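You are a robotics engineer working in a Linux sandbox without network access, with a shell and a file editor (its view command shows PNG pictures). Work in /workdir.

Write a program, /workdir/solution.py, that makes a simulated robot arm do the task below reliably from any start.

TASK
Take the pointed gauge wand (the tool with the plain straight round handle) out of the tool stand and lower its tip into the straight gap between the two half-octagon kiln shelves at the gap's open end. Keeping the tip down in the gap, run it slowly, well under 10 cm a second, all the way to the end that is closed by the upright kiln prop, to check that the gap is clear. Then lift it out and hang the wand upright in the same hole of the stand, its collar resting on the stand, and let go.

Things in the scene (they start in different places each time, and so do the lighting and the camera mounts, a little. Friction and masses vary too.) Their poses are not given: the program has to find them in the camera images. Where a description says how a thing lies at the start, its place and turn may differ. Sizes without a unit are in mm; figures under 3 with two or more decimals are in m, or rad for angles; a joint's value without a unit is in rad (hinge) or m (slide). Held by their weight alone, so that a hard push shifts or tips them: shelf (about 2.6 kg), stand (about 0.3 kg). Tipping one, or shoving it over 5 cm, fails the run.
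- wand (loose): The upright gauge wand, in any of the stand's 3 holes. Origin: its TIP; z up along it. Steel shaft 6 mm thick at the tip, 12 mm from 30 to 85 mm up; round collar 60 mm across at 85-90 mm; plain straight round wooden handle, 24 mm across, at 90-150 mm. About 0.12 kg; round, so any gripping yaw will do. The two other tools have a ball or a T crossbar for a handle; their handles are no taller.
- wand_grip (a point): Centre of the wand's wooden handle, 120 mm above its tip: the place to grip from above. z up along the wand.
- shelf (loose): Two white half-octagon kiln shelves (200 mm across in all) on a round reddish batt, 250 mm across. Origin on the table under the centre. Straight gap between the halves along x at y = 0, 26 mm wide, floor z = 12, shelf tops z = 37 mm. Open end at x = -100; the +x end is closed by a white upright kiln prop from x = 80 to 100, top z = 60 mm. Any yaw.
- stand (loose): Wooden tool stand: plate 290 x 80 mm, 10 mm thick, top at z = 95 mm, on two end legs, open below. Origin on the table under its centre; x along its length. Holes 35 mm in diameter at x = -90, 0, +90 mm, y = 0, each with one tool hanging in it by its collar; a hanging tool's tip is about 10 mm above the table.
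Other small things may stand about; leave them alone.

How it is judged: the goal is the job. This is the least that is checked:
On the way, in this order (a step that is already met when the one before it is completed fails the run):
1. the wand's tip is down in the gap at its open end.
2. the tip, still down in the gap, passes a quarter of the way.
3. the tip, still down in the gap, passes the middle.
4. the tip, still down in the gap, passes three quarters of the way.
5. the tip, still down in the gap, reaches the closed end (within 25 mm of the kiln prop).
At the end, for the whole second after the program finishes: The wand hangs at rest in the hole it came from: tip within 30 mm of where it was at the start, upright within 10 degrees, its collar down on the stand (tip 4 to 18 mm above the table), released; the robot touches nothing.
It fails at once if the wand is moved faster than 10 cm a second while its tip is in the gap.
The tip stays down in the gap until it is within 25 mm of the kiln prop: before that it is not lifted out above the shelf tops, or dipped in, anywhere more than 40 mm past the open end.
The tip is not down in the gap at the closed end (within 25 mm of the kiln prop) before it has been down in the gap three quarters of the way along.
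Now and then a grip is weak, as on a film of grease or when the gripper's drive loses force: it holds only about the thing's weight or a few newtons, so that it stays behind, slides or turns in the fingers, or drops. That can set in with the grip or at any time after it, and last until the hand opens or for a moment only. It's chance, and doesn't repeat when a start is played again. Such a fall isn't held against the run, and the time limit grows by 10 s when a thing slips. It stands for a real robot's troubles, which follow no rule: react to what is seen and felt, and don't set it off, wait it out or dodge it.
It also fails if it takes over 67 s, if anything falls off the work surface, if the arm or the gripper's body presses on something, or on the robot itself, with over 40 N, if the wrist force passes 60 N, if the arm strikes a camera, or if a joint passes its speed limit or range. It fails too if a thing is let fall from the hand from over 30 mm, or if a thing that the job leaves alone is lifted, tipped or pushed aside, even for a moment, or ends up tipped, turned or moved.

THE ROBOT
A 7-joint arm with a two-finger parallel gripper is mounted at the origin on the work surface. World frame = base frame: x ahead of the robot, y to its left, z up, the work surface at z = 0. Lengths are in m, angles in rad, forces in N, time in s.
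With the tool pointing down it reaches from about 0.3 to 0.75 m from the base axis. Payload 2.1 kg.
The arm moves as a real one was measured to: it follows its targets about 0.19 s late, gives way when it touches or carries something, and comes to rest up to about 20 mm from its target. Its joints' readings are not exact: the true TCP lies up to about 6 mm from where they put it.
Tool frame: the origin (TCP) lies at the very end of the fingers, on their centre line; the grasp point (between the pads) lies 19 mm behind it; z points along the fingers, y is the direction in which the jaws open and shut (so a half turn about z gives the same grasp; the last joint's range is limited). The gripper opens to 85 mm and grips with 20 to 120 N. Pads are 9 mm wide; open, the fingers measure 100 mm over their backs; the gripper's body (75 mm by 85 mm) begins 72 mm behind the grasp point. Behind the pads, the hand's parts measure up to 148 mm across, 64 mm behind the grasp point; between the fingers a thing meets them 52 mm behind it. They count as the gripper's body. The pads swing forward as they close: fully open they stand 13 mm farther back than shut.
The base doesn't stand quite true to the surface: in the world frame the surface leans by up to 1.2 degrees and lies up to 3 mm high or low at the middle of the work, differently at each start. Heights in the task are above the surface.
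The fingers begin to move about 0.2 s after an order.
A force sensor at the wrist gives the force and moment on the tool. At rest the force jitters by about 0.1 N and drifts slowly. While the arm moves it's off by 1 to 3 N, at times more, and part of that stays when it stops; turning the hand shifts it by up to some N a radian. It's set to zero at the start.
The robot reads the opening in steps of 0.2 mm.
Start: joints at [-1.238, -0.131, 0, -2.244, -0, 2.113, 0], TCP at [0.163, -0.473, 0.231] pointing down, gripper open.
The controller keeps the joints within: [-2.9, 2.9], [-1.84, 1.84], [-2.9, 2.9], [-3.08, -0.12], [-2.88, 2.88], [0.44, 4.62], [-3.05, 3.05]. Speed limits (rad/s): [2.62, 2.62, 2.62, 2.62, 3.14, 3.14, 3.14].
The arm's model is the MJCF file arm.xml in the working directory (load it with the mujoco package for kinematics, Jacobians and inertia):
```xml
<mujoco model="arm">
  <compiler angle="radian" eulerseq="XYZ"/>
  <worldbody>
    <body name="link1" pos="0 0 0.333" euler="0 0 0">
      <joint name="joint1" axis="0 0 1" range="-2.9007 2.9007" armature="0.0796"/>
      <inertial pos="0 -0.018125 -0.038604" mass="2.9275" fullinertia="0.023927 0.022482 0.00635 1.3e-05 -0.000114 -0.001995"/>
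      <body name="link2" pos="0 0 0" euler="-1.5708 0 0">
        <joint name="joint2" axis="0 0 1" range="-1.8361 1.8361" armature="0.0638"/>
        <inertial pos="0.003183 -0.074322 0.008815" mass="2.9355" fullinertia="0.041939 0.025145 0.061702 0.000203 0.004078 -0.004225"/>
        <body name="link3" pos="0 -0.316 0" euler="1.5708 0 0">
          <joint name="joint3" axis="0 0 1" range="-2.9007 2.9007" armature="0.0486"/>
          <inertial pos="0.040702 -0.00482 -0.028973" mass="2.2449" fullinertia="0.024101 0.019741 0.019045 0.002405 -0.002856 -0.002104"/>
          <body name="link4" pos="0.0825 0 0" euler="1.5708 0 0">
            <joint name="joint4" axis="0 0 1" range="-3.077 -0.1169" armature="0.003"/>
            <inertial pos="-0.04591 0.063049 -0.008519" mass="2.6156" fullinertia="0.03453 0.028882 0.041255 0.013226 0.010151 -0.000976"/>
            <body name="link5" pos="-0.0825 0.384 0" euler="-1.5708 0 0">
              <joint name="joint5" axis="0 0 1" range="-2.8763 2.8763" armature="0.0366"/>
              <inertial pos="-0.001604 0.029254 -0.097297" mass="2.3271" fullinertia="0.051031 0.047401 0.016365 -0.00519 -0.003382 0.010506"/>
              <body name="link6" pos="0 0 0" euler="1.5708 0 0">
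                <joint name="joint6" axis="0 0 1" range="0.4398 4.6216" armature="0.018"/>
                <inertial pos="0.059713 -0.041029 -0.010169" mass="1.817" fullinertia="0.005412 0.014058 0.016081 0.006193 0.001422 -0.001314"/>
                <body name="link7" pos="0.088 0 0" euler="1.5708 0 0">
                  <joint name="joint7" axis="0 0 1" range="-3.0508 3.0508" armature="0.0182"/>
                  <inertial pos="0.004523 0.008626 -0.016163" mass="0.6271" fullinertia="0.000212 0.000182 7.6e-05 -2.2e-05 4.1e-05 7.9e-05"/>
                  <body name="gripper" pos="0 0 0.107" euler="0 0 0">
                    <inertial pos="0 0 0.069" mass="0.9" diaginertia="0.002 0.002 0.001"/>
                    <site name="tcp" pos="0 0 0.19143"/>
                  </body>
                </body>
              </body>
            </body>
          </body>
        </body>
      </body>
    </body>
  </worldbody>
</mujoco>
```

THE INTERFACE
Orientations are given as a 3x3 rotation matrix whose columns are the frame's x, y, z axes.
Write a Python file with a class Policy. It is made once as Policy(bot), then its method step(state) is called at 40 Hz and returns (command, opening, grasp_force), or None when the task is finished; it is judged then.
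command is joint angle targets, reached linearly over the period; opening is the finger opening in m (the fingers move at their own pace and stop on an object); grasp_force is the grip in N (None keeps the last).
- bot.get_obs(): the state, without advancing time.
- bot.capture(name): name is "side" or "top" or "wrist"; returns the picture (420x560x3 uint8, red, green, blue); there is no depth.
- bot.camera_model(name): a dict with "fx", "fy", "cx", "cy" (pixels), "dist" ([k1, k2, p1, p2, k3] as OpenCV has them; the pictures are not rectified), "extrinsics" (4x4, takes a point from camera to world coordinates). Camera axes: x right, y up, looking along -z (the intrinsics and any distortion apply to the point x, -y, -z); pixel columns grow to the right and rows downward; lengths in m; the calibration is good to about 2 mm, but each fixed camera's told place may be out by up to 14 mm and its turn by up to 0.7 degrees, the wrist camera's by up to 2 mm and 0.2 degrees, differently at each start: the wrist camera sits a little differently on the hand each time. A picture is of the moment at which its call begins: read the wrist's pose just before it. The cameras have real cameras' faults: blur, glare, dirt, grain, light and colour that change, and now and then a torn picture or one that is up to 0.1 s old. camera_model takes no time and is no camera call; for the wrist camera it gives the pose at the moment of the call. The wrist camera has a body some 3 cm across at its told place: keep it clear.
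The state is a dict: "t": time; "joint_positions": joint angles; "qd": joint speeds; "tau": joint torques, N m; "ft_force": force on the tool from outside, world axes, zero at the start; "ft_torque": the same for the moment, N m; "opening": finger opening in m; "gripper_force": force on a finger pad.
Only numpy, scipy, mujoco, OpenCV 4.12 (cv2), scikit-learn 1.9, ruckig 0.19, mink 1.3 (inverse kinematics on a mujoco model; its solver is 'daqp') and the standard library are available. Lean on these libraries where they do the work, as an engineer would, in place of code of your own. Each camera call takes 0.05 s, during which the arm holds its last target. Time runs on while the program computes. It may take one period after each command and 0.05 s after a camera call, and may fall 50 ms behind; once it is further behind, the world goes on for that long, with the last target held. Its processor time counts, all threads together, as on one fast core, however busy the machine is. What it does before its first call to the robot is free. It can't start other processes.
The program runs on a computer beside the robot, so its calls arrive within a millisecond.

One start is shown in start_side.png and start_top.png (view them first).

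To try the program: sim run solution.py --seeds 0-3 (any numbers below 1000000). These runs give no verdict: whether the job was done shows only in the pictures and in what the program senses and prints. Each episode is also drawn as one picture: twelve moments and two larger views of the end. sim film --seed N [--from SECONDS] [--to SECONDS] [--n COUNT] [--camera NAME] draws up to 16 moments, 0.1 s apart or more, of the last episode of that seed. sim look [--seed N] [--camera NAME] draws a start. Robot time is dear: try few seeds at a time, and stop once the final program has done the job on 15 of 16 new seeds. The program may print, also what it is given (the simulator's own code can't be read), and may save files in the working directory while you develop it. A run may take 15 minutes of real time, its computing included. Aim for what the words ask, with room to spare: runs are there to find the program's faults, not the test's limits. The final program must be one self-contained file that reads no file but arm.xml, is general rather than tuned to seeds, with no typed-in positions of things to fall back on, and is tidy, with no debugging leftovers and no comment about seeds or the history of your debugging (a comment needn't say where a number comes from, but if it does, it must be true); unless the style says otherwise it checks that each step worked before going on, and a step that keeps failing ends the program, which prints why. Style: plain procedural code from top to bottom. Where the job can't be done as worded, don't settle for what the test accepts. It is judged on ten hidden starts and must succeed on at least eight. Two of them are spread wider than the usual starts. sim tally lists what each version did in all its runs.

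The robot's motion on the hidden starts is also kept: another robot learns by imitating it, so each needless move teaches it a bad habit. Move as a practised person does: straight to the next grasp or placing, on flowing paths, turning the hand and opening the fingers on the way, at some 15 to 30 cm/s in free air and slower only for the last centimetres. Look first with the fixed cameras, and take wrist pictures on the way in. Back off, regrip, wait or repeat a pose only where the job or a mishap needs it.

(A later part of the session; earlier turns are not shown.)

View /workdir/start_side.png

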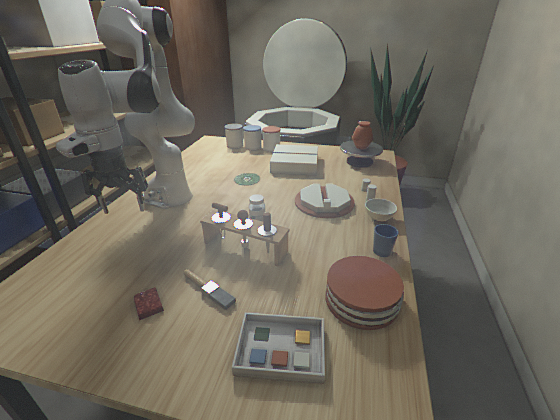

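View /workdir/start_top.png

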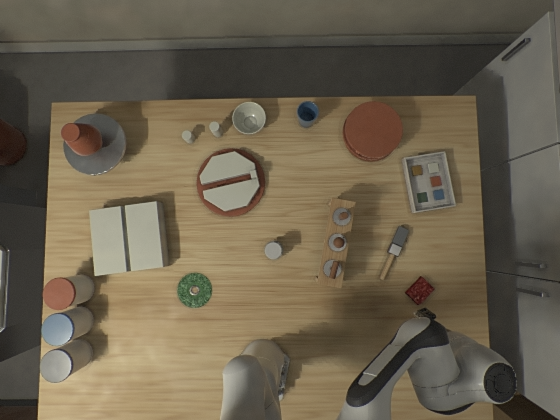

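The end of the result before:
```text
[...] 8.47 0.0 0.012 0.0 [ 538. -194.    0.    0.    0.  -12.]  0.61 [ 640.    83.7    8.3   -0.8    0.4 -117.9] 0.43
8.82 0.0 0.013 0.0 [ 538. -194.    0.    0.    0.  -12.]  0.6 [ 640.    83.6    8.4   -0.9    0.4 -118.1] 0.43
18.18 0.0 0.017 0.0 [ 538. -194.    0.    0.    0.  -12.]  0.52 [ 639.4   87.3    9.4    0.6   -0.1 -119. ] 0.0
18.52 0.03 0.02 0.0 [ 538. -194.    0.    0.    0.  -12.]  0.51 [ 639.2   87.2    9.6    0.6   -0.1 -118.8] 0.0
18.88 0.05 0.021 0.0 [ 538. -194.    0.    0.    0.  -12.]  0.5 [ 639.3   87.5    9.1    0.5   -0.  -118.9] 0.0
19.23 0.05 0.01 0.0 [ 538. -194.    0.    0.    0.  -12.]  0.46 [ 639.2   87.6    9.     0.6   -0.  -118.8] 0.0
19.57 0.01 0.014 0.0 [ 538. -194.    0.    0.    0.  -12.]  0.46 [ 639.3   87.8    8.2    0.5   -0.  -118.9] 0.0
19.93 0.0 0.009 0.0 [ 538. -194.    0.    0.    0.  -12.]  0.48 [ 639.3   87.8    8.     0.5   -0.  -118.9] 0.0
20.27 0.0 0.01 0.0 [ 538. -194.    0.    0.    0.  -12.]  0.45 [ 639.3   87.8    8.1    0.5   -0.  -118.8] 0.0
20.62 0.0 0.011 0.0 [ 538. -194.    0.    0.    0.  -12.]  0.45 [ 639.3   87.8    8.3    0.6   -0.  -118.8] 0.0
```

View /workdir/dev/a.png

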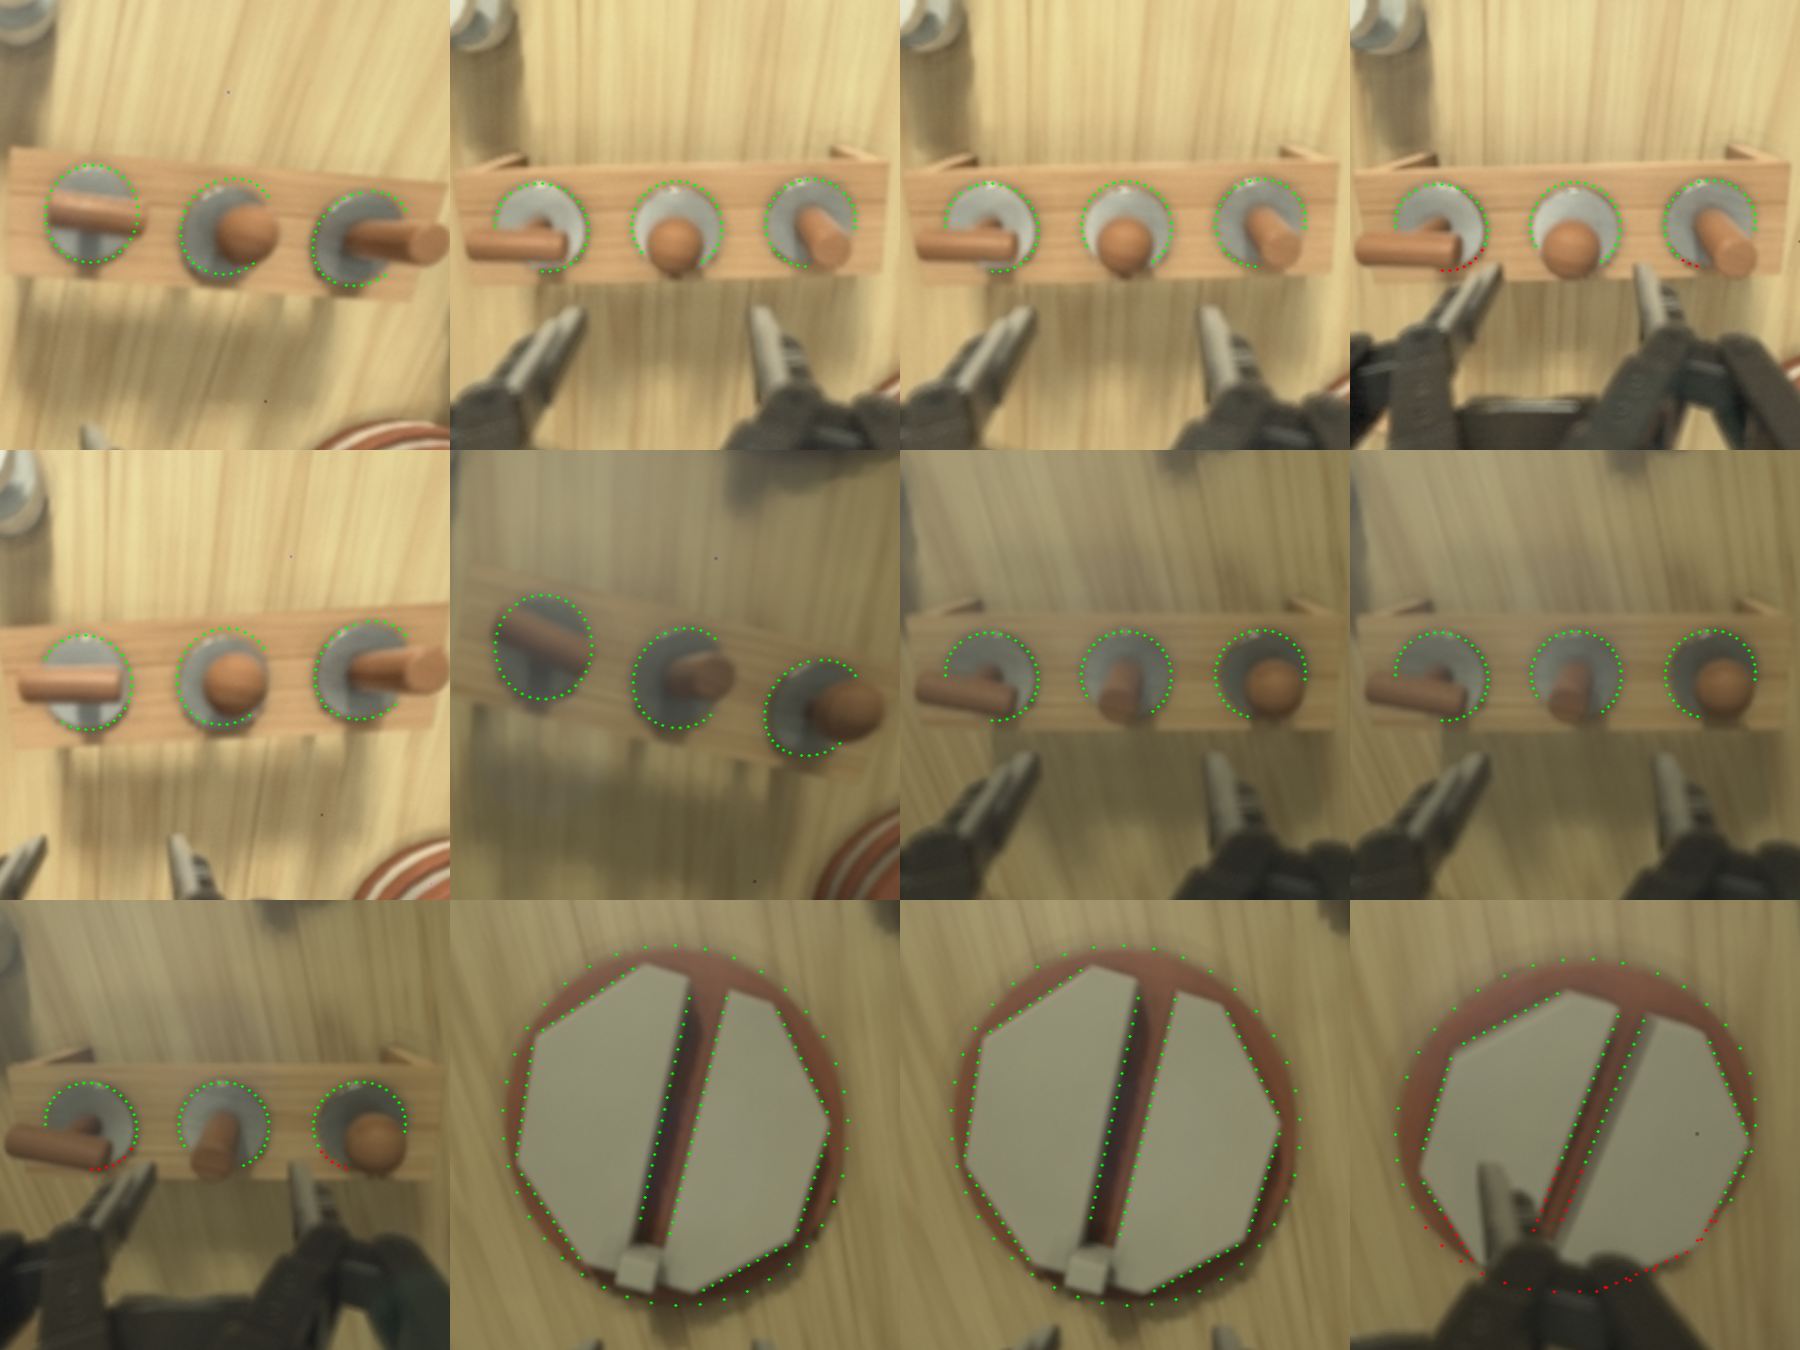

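```bash
cd /workdir; cat > dev/p3_arm.py <<'E'
# ---------------------------------------------------------------- moving the arm
# The servo's stiffness and damping (per joint and at the flange), the joints' friction and their
# standing torque, as fitted to recorded motions.
JOINT_STIFFNESS, FLANGE_STIFFNESS = np.array([39, 28, 51, 26, 34, 24, 9.5]), np.repeat([390, 16], 3)
JOINT_DAMPING, FLANGE_DAMPING = np.array([5, 6, 6.5, 5.8, 3.3, 2.4, 1.1]), np.repeat([41, 2.4], 3)
FRICTION = np.array([0.9, 1.0, 0.8, 0.95, 0.8, 0.72, 0.5])
STANDING_TORQUE = np.array([-0.7, -1.4, 0.2, 1.05, 0, 0, 0])
PERIOD, LEAD = 0.025, 0.1
OPEN, GRIP_FORCE = 0.06, 60.0
MODEL = mujoco.MjModel.from_xml_path("arm.xml")


def hand_pose(joints):
    data = mujoco.MjData(MODEL)
    data.qpos[:] = joints
    mujoco.mj_kinematics(MODEL, data)
    pose = make_pose(data.site_xpos[0])
    pose[:3, :3] = data.site_xmat[0].reshape(3, 3)
    return pose


def make_profile(position, acceleration):
    profile = ruckig.InputParameter(len(position))
    profile.current_position = list(position)
    profile.max_acceleration, profile.max_jerk = acceleration, [6 * a for a in acceleration]
    profile.synchronization = ruckig.Synchronization.Phase
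    return profile


def advance(profile, target, speeds, dt):
    """Move a profile on towards its target; returns the time still needed."""
    profile.target_position, profile.max_velocity = list(target), list(speeds)
    path = ruckig.Trajectory(len(target))
    ruckig.Ruckig(len(target)).calculate(profile, path)
    profile.current_position, profile.current_velocity, profile.current_acceleration = \
        path.at_time(min(dt, path.duration))
    return max(path.duration - dt, 0.0)


def make_arm(bot, state):
    hand = hand_pose(state["joint_positions"])
    arm = SimpleNamespace(bot=bot, state=state, hand=hand, opening=0.085, time=state["t"], picture_time=-1.0,
                          plan=mink.Configuration(MODEL, state["joint_positions"]), planned=[], forces=[],
                          torque=STANDING_TORQUE.copy(), speeds=np.zeros(7), velocity=np.zeros(3),
                          flat=make_profile([*hand[:2, 3], yaw_of(hand)], [0.5, 0.5, 2.5]),
                          height=make_profile([hand[2, 3]], [0.6]), flat_left=0.0, height_left=0.0,
                          reach=mink.FrameTask("tcp", "site", 1.0, 1.0),
                          elbow=mink.PostureTask(MODEL, [0, 0, 0.1, 0, 0, 0, 0]))
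    arm.elbow.set_target(state["joint_positions"])
    return arm


def sense(arm, state):
    arm.state, arm.hand = state, hand_pose(state["joint_positions"])
    arm.forces = arm.forces[-39:] + [state["ft_force"]]


def servo(arm, goal, dt):
    """Joint targets that make the soft, sticky arm really follow the hand pose `goal`."""
    before = arm.plan.q
    arm.reach.set_target(mink.SE3.from_matrix(goal))
    arm.plan.integrate_inplace(mink.solve_ik(arm.plan, [arm.reach, arm.elbow], 1.0, "daqp", 1e-5), 1.0)
    joints, data = arm.plan.q, arm.plan.data
    speeds = (joints - before) / dt
    accelerations = (speeds - arm.speeds) / max(dt, 2 * PERIOD)
    arm.speeds = speeds
    arm.planned = arm.planned[-8:] + [np.r_[arm.time + LEAD, joints]]
    times, *columns = np.transpose(arm.planned)
    error = np.array([np.interp(arm.time, times, column) for column in columns]) - arm.state["joint_positions"]

    jacobian, inertial = np.zeros((6, 7)), np.zeros(7)
    mujoco.mj_jacBody(MODEL, data, jacobian[:3], jacobian[3:], MODEL.body("gripper").id)
    mujoco.mj_crb(MODEL, data)
    mujoco.mj_mulM(MODEL, data, inertial, accelerations)
    stiffness = np.diag(JOINT_STIFFNESS) + jacobian.T @ (FLANGE_STIFFNESS[:, None] * jacobian)
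    damping = np.diag(JOINT_DAMPING) + jacobian.T @ (FLANGE_DAMPING[:, None] * jacobian)
    arm.torque = np.clip(arm.torque + 2 * dt * stiffness @ error, STANDING_TORQUE - 2.5, STANDING_TORQUE + 2.5)
    friction = 0.85 * FRICTION * np.tanh((speeds + 3 * error) / 0.012)
    return joints + 0.5 * error + np.linalg.solve(stiffness, damping @ speeds + inertial + friction + arm.torque)


def steer(arm, position, yaw, flat_speed, vertical_speed):
    """One period of smooth motion of the TCP towards a goal, which may change from one period to the next."""
    dt = np.clip(arm.state["t"] - arm.time, PERIOD, 4 * PERIOD)
    arm.time = arm.state["t"]
    way = abs(position[:2] - arm.flat.current_position[:2]) + 1e-6
    limit = flat_speed * unit(way).max()
    arm.flat_left = advance(arm.flat, [*position[:2], yaw], [limit, limit, 1.0], dt)
    arm.height_left = advance(arm.height, position[2:], [vertical_speed], dt)
    x, y, yaw = arm.flat.current_position
    arm.velocity = np.r_[arm.flat.current_velocity[:2], arm.height.current_velocity]
    goal = make_pose([x, y, *arm.height.current_position], yaw * UP) @ np.diag([1, -1, -1, 1])
    return servo(arm, goal, dt), arm.opening, GRIP_FORCE


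def wrist_view(arm, every):
    """A new wrist picture if one is due, else None."""
    if arm.state["t"] - arm.picture_time < every:
        return None
    arm.picture_time = arm.state["t"]
    camera, state = arm.bot.camera_model("wrist"), arm.bot.get_obs()
    picture = arm.bot.capture("wrist")
    sense(arm, arm.bot.get_obs())
    return make_view(picture, camera, hand_pose(state["joint_positions"]), state["opening"])


E
cat > dev/p4_job0.py <<'E'
def do_job(arm):
    bot=arm.bot
    top=make_view(bot.capture('top'),bot.camera_model('top'));side=make_view(bot.capture('side'),bot.camera_model('side'))
    st,c=search_stand(top);sh,m=search_shelf(top)
    F=[.02,.02,1e-4,1e-4,1e-4,.1]
    st,q1=fit_outline(top,top.warmth,stand_outline,st,F,2);sh,q2=fit_outline(top,top.redness,shelf_outline,sh,F,2)
    if open_end_evidence(top,sh)<0: sh=sh@make_pose([0,0,0],np.pi*UP)
    ss,q3=fit_outline(side,side.warmth,stand_outline,st,[.02,.02,.02,.01,.01,.02],14)
    hole,_=pick_wand(handle_misfits(top,st)+handle_misfits(side,ss))
    LOG['info']=dict(st=st,sh=sh,hole=hole)
    sense(arm,bot.get_obs());arm.time=arm.state['t']
    yaw=yaw_of(st)-np.pi/2;arm.opening=OPEN
    S=[.02,.02,.01,.012,.012,.05];E={'st':[st],'sh':[sh]}
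    def look(k):
        v=wrist_view(arm,.25)
        if v and k:
            p,q=fit_outline(v,v.warmth if k=='st' else v.redness,stand_outline if k=='st' else shelf_outline,E[k][0],S,20)
            if q>.4: E[k].append(p)
    est=lambda k:np.median(E[k][-5:] if len(E[k])>4 else E[k][-3:],0)
    def go(f,fs,vs,k=None,stop=None):
        while True:
            look(k); yield steer(arm,f(),yaw,fs,vs)
            if (arm.flat_left<.15 and arm.height_left==0) or (stop and stop()): return
    def wait(T,k=None):
        p=np.r_[arm.flat.current_position[:2],arm.height.current_position];t=arm.state['t']
        while arm.state['t']<t+T:
            look(k);yield steer(arm,p,yaw,.1,.1)
    W=lambda z:(lambda:place(est('st'),[HOLES[hole],0,z]))
    G=lambda x,z:(lambda:place(est('sh'),[x,0,z])+.101*UP)
    yield from go(W(.19),.27,.1,'st');yield from go(W(.111),.05,.1,'st');yield from wait(.15)
    arm.opening=0;yield from wait(.9)
    LOG['grasp']=(arm.state['t'],est('st'));print('opening',arm.state['opening'],arm.state['gripper_force'])
    yield from go(W(.26),.1,.2,'sh');yield from go(lambda:G(-.088,.16)(),.27,.2,'sh');yield from go(G(-.088,.05),.1,.15,'sh');yield from go(G(-.088,.024),.05,.04,'sh')
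    yield from go(G(.066,.024),.04,.04,'sh');yield from wait(.3)
    f0=np.mean(arm.forces[-8:],0)
    yield from go(G(.066,-.003),.02,.008,None,lambda:np.mean(arm.forces[-2:],0)[2]-f0[2]>2)
    LOG['touch']=(arm.state['t'],arm.hand.copy(),est('sh'));print('touch',place(np.linalg.inv(est('sh')),place(arm.hand,[0,0,.101]))*1e3,arm.state['opening'])
    yield from go(G(.064,.045),.05,.05);yield from go(G(.064,.16),.1,.2);yield from go(W(.26),.27,.2);yield from go(W(.125),.1,.15);yield from go(W(.11),.1,.03);yield from wait(.1)
    arm.opening=OPEN;yield from wait(.6);yield from go(W(.2),.1,.2)

class Policy:
    def __init__(self, bot):
        self.arm = make_arm(bot, bot.get_obs())
        self.job = do_job(self.arm)

    def step(self, state):
        sense(self.arm, state)
        return next(self.job, None)
E
cat > dev/p5_log.py <<'E'

import pickle,glob,time,traceback
LOG={'steps':[],'pics':[],'notes':[]}
_P=Policy
class _Bot:
    def __init__(s,b): s.b=b; s.get_obs=b.get_obs; s.camera_model=b.camera_model
    def capture(s,n):
        st,c=s.b.get_obs(),s.b.camera_model(n); im=s.b.capture(n); LOG['pics'].append((n,st,c,im)); return im
class Policy(_P):
    def __init__(s,bot): _P.__init__(s,_Bot(bot))
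    def step(s,st):
        try: r=_P.step(s,st)
        except Exception: traceback.print_exc(); print(traceback.format_exc()); r=None
        if r is None:
            n='/workdir/data/run_%d.pkl'%(time.time()*100%1e8); pickle.dump(LOG,open(n,'wb')); print(n)
        else: LOG['steps'].append((s.arm.state,r,s.arm.plan.q))
        return r
E
cat dev/p1_head.py dev/p2_vis.py dev/p3_arm.py dev/p4_job0.py dev/p5_log.py > dev/try.py; time sim run dev/try.py --seeds 0-3
```

```text
seed 0: ran (16.17 s, 0.12 s of it while the program computed)
  peaks (forces smoothed over 0.04 s; joint_speed as a share of its limit): {'wrist_N': 3.24, 'joint_speed': 0.23}
  printed:
    Traceback (most recent call last):
      File "/workdir/dev/try.py", line 507, in step
        try: r=_P.step(s,st)
               ~~~~~~~^^^^^^
      File "/workdir/dev/try.py", line 495, in step
        return next(self.job, None)
      File "/workdir/dev/try.py", line 483, in do_job
        yield from go(G(.066,-.003),.02,.008,None,lambda:np.mean(arm.forces[-2:],0)[2]-f0[2]>2)
      File "/workdir/dev/try.py", line 469, in go
        look(k); yield steer(arm,f(),yaw,fs,vs)
                       ~~~~~^^^^^^^^^^^^^^^^^^^
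      File "/workdir/dev/try.py", line 429, in steer
        arm.flat_left = advance(arm.flat, [*position[:2], yaw], [limit, limit, 1.0], dt)
                        ~~~~~~~^^^^^^^^^^^^^^^^^^^^^^^^^^^^^^^^^^^^^^^^^^^^^^^^^^^^^^^^^
      File "/workdir/dev/try.py", line 375, in advance
        ruckig.Ruckig(len(target)).calculate(profile, path)
        ~~~~~~~~~~~~~~~~~~~~~~~~~~~~~~~~~~~~^^^^^^^^^^^^^^^
    ruckig.RuckigError: 
    [ruckig] error in step 2 in dof: 1 for t sync: 0.000000 input: 
    inp.synchronization = Synchronization.Phase
    inp.current_position = [0.518665559886883, 0.1631004930078437, -1.478832435956024]
    inp.current_velocity = [-3.313258567150772e-19, 1.97118550637636e-14, 0]
    inp.current_acceleration = [-1.561251128379126e-17, -1.169085218057905e-13, 0]
    inp.target_position = [0.518665559886883, 0.1631004930078436, -1.478832435956024]
    inp.target_velocity = [0, 0, 0]
    inp.target_acceleration = [0, 0, 0]
    inp.max_velocity = [0.01414212562491559, 0.01414212562491559, 1]
    inp.max_acceleration = [0.5, 0.5, 2.5]
    inp.max_jerk = [3, 3, 15]
    inp.max_position = [inf, inf, inf]
    inp.min_position = [-inf, -inf, -inf]
    
    opening 0.022192 59.18355815243558
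    Traceback (most recent call last):
      File "/workdir/dev/try.py", line 507, in step
        try: r=_P.step(s,st)
               ~~~~~~~^^^^^^
      File "/workdir/dev/try.py", line 495, in step
        return next(self.job, None)
      File "/workdir/dev/try.py", line 483, in do_job
        yield from go(G(.066,-.003),.02,.008,None,lambda:np.mean(arm.forces[-2:],0)[2]-f0[2]>2)
      File "/workdir/dev/try.py", line 469, in go
        look(k); yield steer(arm,f(),yaw,fs,vs)
                       ~~~~~^^^^^^^^^^^^^^^^^^^
      File "/workdir/dev/try.py", line 429, in steer
        arm.flat_left = advance(arm.flat, [*position[:2], yaw], [limit, limit, 1.0], dt)
                        ~~~~~~~^^^^^^^^^^^^^^^^^^^^^^^^^^^^^^^^^^^^^^^^^^^^^^^^^^^^^^^^^
      File "/workdir/dev/try.py", line 375, in advance
        ruckig.Ruckig(len(target)).calculate(profile, path)
        ~~~~~~~~~~~~~~~~~~~~~~~~~~~~~~~~~~~~^^^^^^^^^^^^^^^
    ruckig.RuckigError: 
    [ruckig] error in step 2 in dof: 1 for t sync: 0.000000 input: 
    inp.synchronization = Synchronization.Phase
    inp.current_position = [0.518665559886883, 0.1631004930078437, -1.478832435956024]
    inp.current_velocity = [-3.313258567150772e-19, 1.97118550637636e-14, 0]
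    inp.current_acceleration = [-1.561251128379126e-17, -1.169085218057905e-13, 0]
    inp.target_position = [0.518665559886883, 0.1631004930078436, -1.478832435956024]
    inp.target_velocity = [0, 0, 0]
    inp.target_acceleration = [0, 0, 0]
    inp.max_velocity = [0.01414212562491559, 0.01414212562491559, 1]
    inp.max_acceleration = [0.5, 0.5, 2.5]
    inp.max_jerk = [3, 3, 15]
    inp.max_position = [inf, inf, inf]
    inp.min_position = [-inf, -inf, -inf]
    
    
    /workdir/data/run_22155805.pkl
seed 1: ran (16.22 s, 0.12 s of it while the program computed)
  peaks (forces smoothed over 0.04 s; joint_speed as a share of its limit): {'wrist_N': 6.01, 'joint_speed': 0.46}
  printed:
    Traceback (most recent call last):
      File "/workdir/dev/try.py", line 507, in step
        try: r=_P.step(s,st)
               ~~~~~~~^^^^^^
      File "/workdir/dev/try.py", line 495, in step
        return next(self.job, None)
      File "/workdir/dev/try.py", line 483, in do_job
        yield from go(G(.066,-.003),.02,.008,None,lambda:np.mean(arm.forces[-2:],0)[2]-f0[2]>2)
      File "/workdir/dev/try.py", line 469, in go
        look(k); yield steer(arm,f(),yaw,fs,vs)
                       ~~~~~^^^^^^^^^^^^^^^^^^^
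      File "/workdir/dev/try.py", line 429, in steer
        arm.flat_left = advance(arm.flat, [*position[:2], yaw], [limit, limit, 1.0], dt)
                        ~~~~~~~^^^^^^^^^^^^^^^^^^^^^^^^^^^^^^^^^^^^^^^^^^^^^^^^^^^^^^^^^
      File "/workdir/dev/try.py", line 375, in advance
        ruckig.Ruckig(len(target)).calculate(profile, path)
        ~~~~~~~~~~~~~~~~~~~~~~~~~~~~~~~~~~~~^^^^^^^^^^^^^^^
    ruckig.RuckigError: 
    [ruckig] error in step 2 in dof: 1 for t sync: 0.000000 input: 
    inp.synchronization = Synchronization.Phase
    inp.current_position = [0.5990415651284683, 0.05833778994260271, -1.602981125591419]
    inp.current_velocity = [-1.805197462757483e-19, 1.458996077525793e-13, 2.672764710092196e-51]
    inp.current_acceleration = [-1.040834085586084e-17, -3.507845572751371e-12, 0]
    inp.target_position = [0.5990415651284683, 0.05833778994260112, -1.602981125591419]
    inp.target_velocity = [0, 0, 0]
    inp.target_acceleration = [0, 0, 0]
    inp.max_velocity = [0.014142125634974, 0.014142125634974, 1]
    inp.max_acceleration = [0.5, 0.5, 2.5]
    inp.max_jerk = [3, 3, 15]
    inp.max_position = [inf, inf, inf]
    inp.min_position = [-inf, -inf, -inf]
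    
    opening 0.022192 58.67870172318577
    Traceback (most recent call last):
      File "/workdir/dev/try.py", line 507, in step
        try: r=_P.step(s,st)
               ~~~~~~~^^^^^^
      File "/workdir/dev/try.py", line 495, in step
        return next(self.job, None)
      File "/workdir/dev/try.py", line 483, in do_job
        yield from go(G(.066,-.003),.02,.008,None,lambda:np.mean(arm.forces[-2:],0)[2]-f0[2]>2)
      File "/workdir/dev/try.py", line 469, in go
        look(k); yield steer(arm,f(),yaw,fs,vs)
                       ~~~~~^^^^^^^^^^^^^^^^^^^
      File "/workdir/dev/try.py", line 429, in steer
        arm.flat_left = advance(arm.flat, [*position[:2], yaw], [limit, limit, 1.0], dt)
                        ~~~~~~~^^^^^^^^^^^^^^^^^^^^^^^^^^^^^^^^^^^^^^^^^^^^^^^^^^^^^^^^^
      File "/workdir/dev/try.py", line 375, in advance
        ruckig.Ruckig(len(target)).calculate(profile, path)
        ~~~~~~~~~~~~~~~~~~~~~~~~~~~~~~~~~~~~^^^^^^^^^^^^^^^
    ruckig.RuckigError: 
    [ruckig] error in step 2 in dof: 1 for t sync: 0.000000 input: 
    inp.synchronization = Synchronization.Phase
    inp.current_position = [0.5990415651284683, 0.05833778994260271, -1.602981125591419]
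    inp.current_velocity = [-1.805197462757483e-19, 1.458996077525793e-13, 2.672764710092196e-51]
    inp.current_acceleration = [-1.040834085586084e-17, -3.507845572751371e-12, 0]
    inp.target_position = [0.5990415651284683, 0.05833778994260112, -1.602981125591419]
    inp.target_velocity = [0, 0, 0]
    inp.target_acceleration = [0, 0, 0]
    inp.max_velocity = [0.014142125634974, 0.014142125634974, 1]
    inp.max_acceleration = [0.5, 0.5, 2.5]
    inp.max_jerk = [3, 3, 15]
    inp.max_position = [inf, inf, inf]
    inp.min_position = [-inf, -inf, -inf]
    
    
    /workdir/data/run_22156863.pkl
seed 2: stopped at 23.42 s: the program stopped with an error, or used up its computing time (23.42 s, 0.14 s of it while the program computed)
  peaks (forces smoothed over 0.04 s; joint_speed as a share of its limit): {'wrist_N': 6.45, 'joint_speed': 0.29}
  printed:
    Traceback (most recent call last):
      File "/workdir/dev/try.py", line 510, in step
        n='/workdir/data/run_%d.pkl'%(time.time()*100%1e8); pickle.dump(LOG,open(n,'wb')); print(n)
                                                            ~~~~~~~~~~~^^^^^^^^^^^^^^^^^^
    OSError: [Errno 27] File too large
    opening 0.022344000000000003 59.58238598946991
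    touch [6.55886352e+01 6.37290438e-02 1.29177701e+01] 0.022344000000000003
seed 3: ran (17.87 s, 0.12 s of it while the program computed)
  peaks (forces smoothed over 0.04 s; joint_speed as a share of its limit): {'wrist_N': 5.9, 'joint_speed': 0.29}
  printed:
    Traceback (most recent call last):
      File "/workdir/dev/try.py", line 507, in step
        try: r=_P.step(s,st)
               ~~~~~~~^^^^^^
      File "/workdir/dev/try.py", line 495, in step
        return next(self.job, None)
      File "/workdir/dev/try.py", line 485, in do_job
        yield from go(G(.064,.045),.05,.05);yield from go(G(.064,.16),.1,.2);yield from go(W(.26),.27,.2);yield from go(W(.125),.1,.15);yield from go(W(.11),.1,.03);yield from wait(.1)
        ^^^^^^^^^^^^^^^^^^^^^^^^^^^^^^^^^^^
      File "/workdir/dev/try.py", line 469, in go
        look(k); yield steer(arm,f(),yaw,fs,vs)
                       ~~~~~^^^^^^^^^^^^^^^^^^^
      File "/workdir/dev/try.py", line 429, in steer
        arm.flat_left = advance(arm.flat, [*position[:2], yaw], [limit, limit, 1.0], dt)
                        ~~~~~~~^^^^^^^^^^^^^^^^^^^^^^^^^^^^^^^^^^^^^^^^^^^^^^^^^^^^^^^^^
      File "/workdir/dev/try.py", line 375, in advance
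        ruckig.Ruckig(len(target)).calculate(profile, path)
        ~~~~~~~~~~~~~~~~~~~~~~~~~~~~~~~~~~~~^^^^^^^^^^^^^^^
    ruckig.RuckigError: 
    [ruckig] error in step 2 in dof: 1 for t sync: 0.000000 input: 
    inp.synchronization = Synchronization.Phase
    inp.current_position = [0.6058804041258437, 0.1017870641649384, -1.723411385222114]
    inp.current_velocity = [-1.791330937918671e-19, 7.477835960630207e-15, 6.525304467998525e-55]
    inp.current_acceleration = [-1.734723475976807e-18, -2.459154542987333e-13, 0]
    inp.target_position = [0.6058804041258437, 0.1017870641649383, -1.723411385222114]
    inp.target_velocity = [0, 0, 0]
    inp.target_acceleration = [0, 0, 0]
    inp.max_velocity = [0.03535531406032636, 0.03535531406032636, 1]
    inp.max_acceleration = [0.5, 0.5, 2.5]
    inp.max_jerk = [3, 3, 15]
    inp.max_position = [inf, inf, inf]
    inp.min_position = [-inf, -inf, -inf]
    
    opening 0.022344000000000003 59.89250639440911
    touch [65.72938512 -0.26766398  7.8179099 ] 0.022344000000000003
    Traceback (most recent call last):
      File "/workdir/dev/try.py", line 507, in step
        try: r=_P.step(s,st)
               ~~~~~~~^^^^^^
      File "/workdir/dev/try.py", line 495, in step
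        return next(self.job, None)
      File "/workdir/dev/try.py", line 485, in do_job
        yield from go(G(.064,.045),.05,.05);yield from go(G(.064,.16),.1,.2);yield from go(W(.26),.27,.2);yield from go(W(.125),.1,.15);yield from go(W(.11),.1,.03);yield from wait(.1)
        ^^^^^^^^^^^^^^^^^^^^^^^^^^^^^^^^^^^
      File "/workdir/dev/try.py", line 469, in go
        look(k); yield steer(arm,f(),yaw,fs,vs)
                       ~~~~~^^^^^^^^^^^^^^^^^^^
      File "/workdir/dev/try.py", line 429, in steer
        arm.flat_left = advance(arm.flat, [*position[:2], yaw], [limit, limit, 1.0], dt)
                        ~~~~~~~^^^^^^^^^^^^^^^^^^^^^^^^^^^^^^^^^^^^^^^^^^^^^^^^^^^^^^^^^
      File "/workdir/dev/try.py", line 375, in advance
        ruckig.Ruckig(len(target)).calculate(profile, path)
        ~~~~~~~~~~~~~~~~~~~~~~~~~~~~~~~~~~~~^^^^^^^^^^^^^^^
    ruckig.RuckigError: 
    [ruckig] error in step 2 in dof: 1 for t sync: 0.000000 input: 
    inp.synchronization = Synchronization.Phase
    inp.current_position = [0.6058804041258437, 0.1017870641649384, -1.723411385222114]
    inp.current_velocity = [-1.791330937918671e-19, 7.477835960630207e-15, 6.525304467998525e-55]
    inp.current_acceleration = [-1.734723475976807e-18, -2.459154542987333e-13, 0]
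    inp.target_position = [0.6058804041258437, 0.1017870641649383, -1.723411385222114]
    inp.target_velocity = [0, 0, 0]
    inp.target_acceleration = [0, 0, 0]
    inp.max_velocity = [0.03535531406032636, 0.03535531406032636, 1]
    inp.max_acceleration = [0.5, 0.5, 2.5]
    inp.max_jerk = [3, 3, 15]
    inp.max_position = [inf, inf, inf]
    inp.min_position = [-inf, -inf, -inf]
    
    
    /workdir/data/run_22157638.pkl
seed 0 drawn, picture: /workdir/pics/film_30_0.png
seed 1 drawn, picture: /workdir/pics/film_30_1.png
seed 2 drawn, picture: /workdir/pics/film_30_2.png
seed 3 drawn, picture: /workdir/pics/film_30_3.png
4 run

real	6m41.610s
user	0m0.096s
sys	0m0.018s
```

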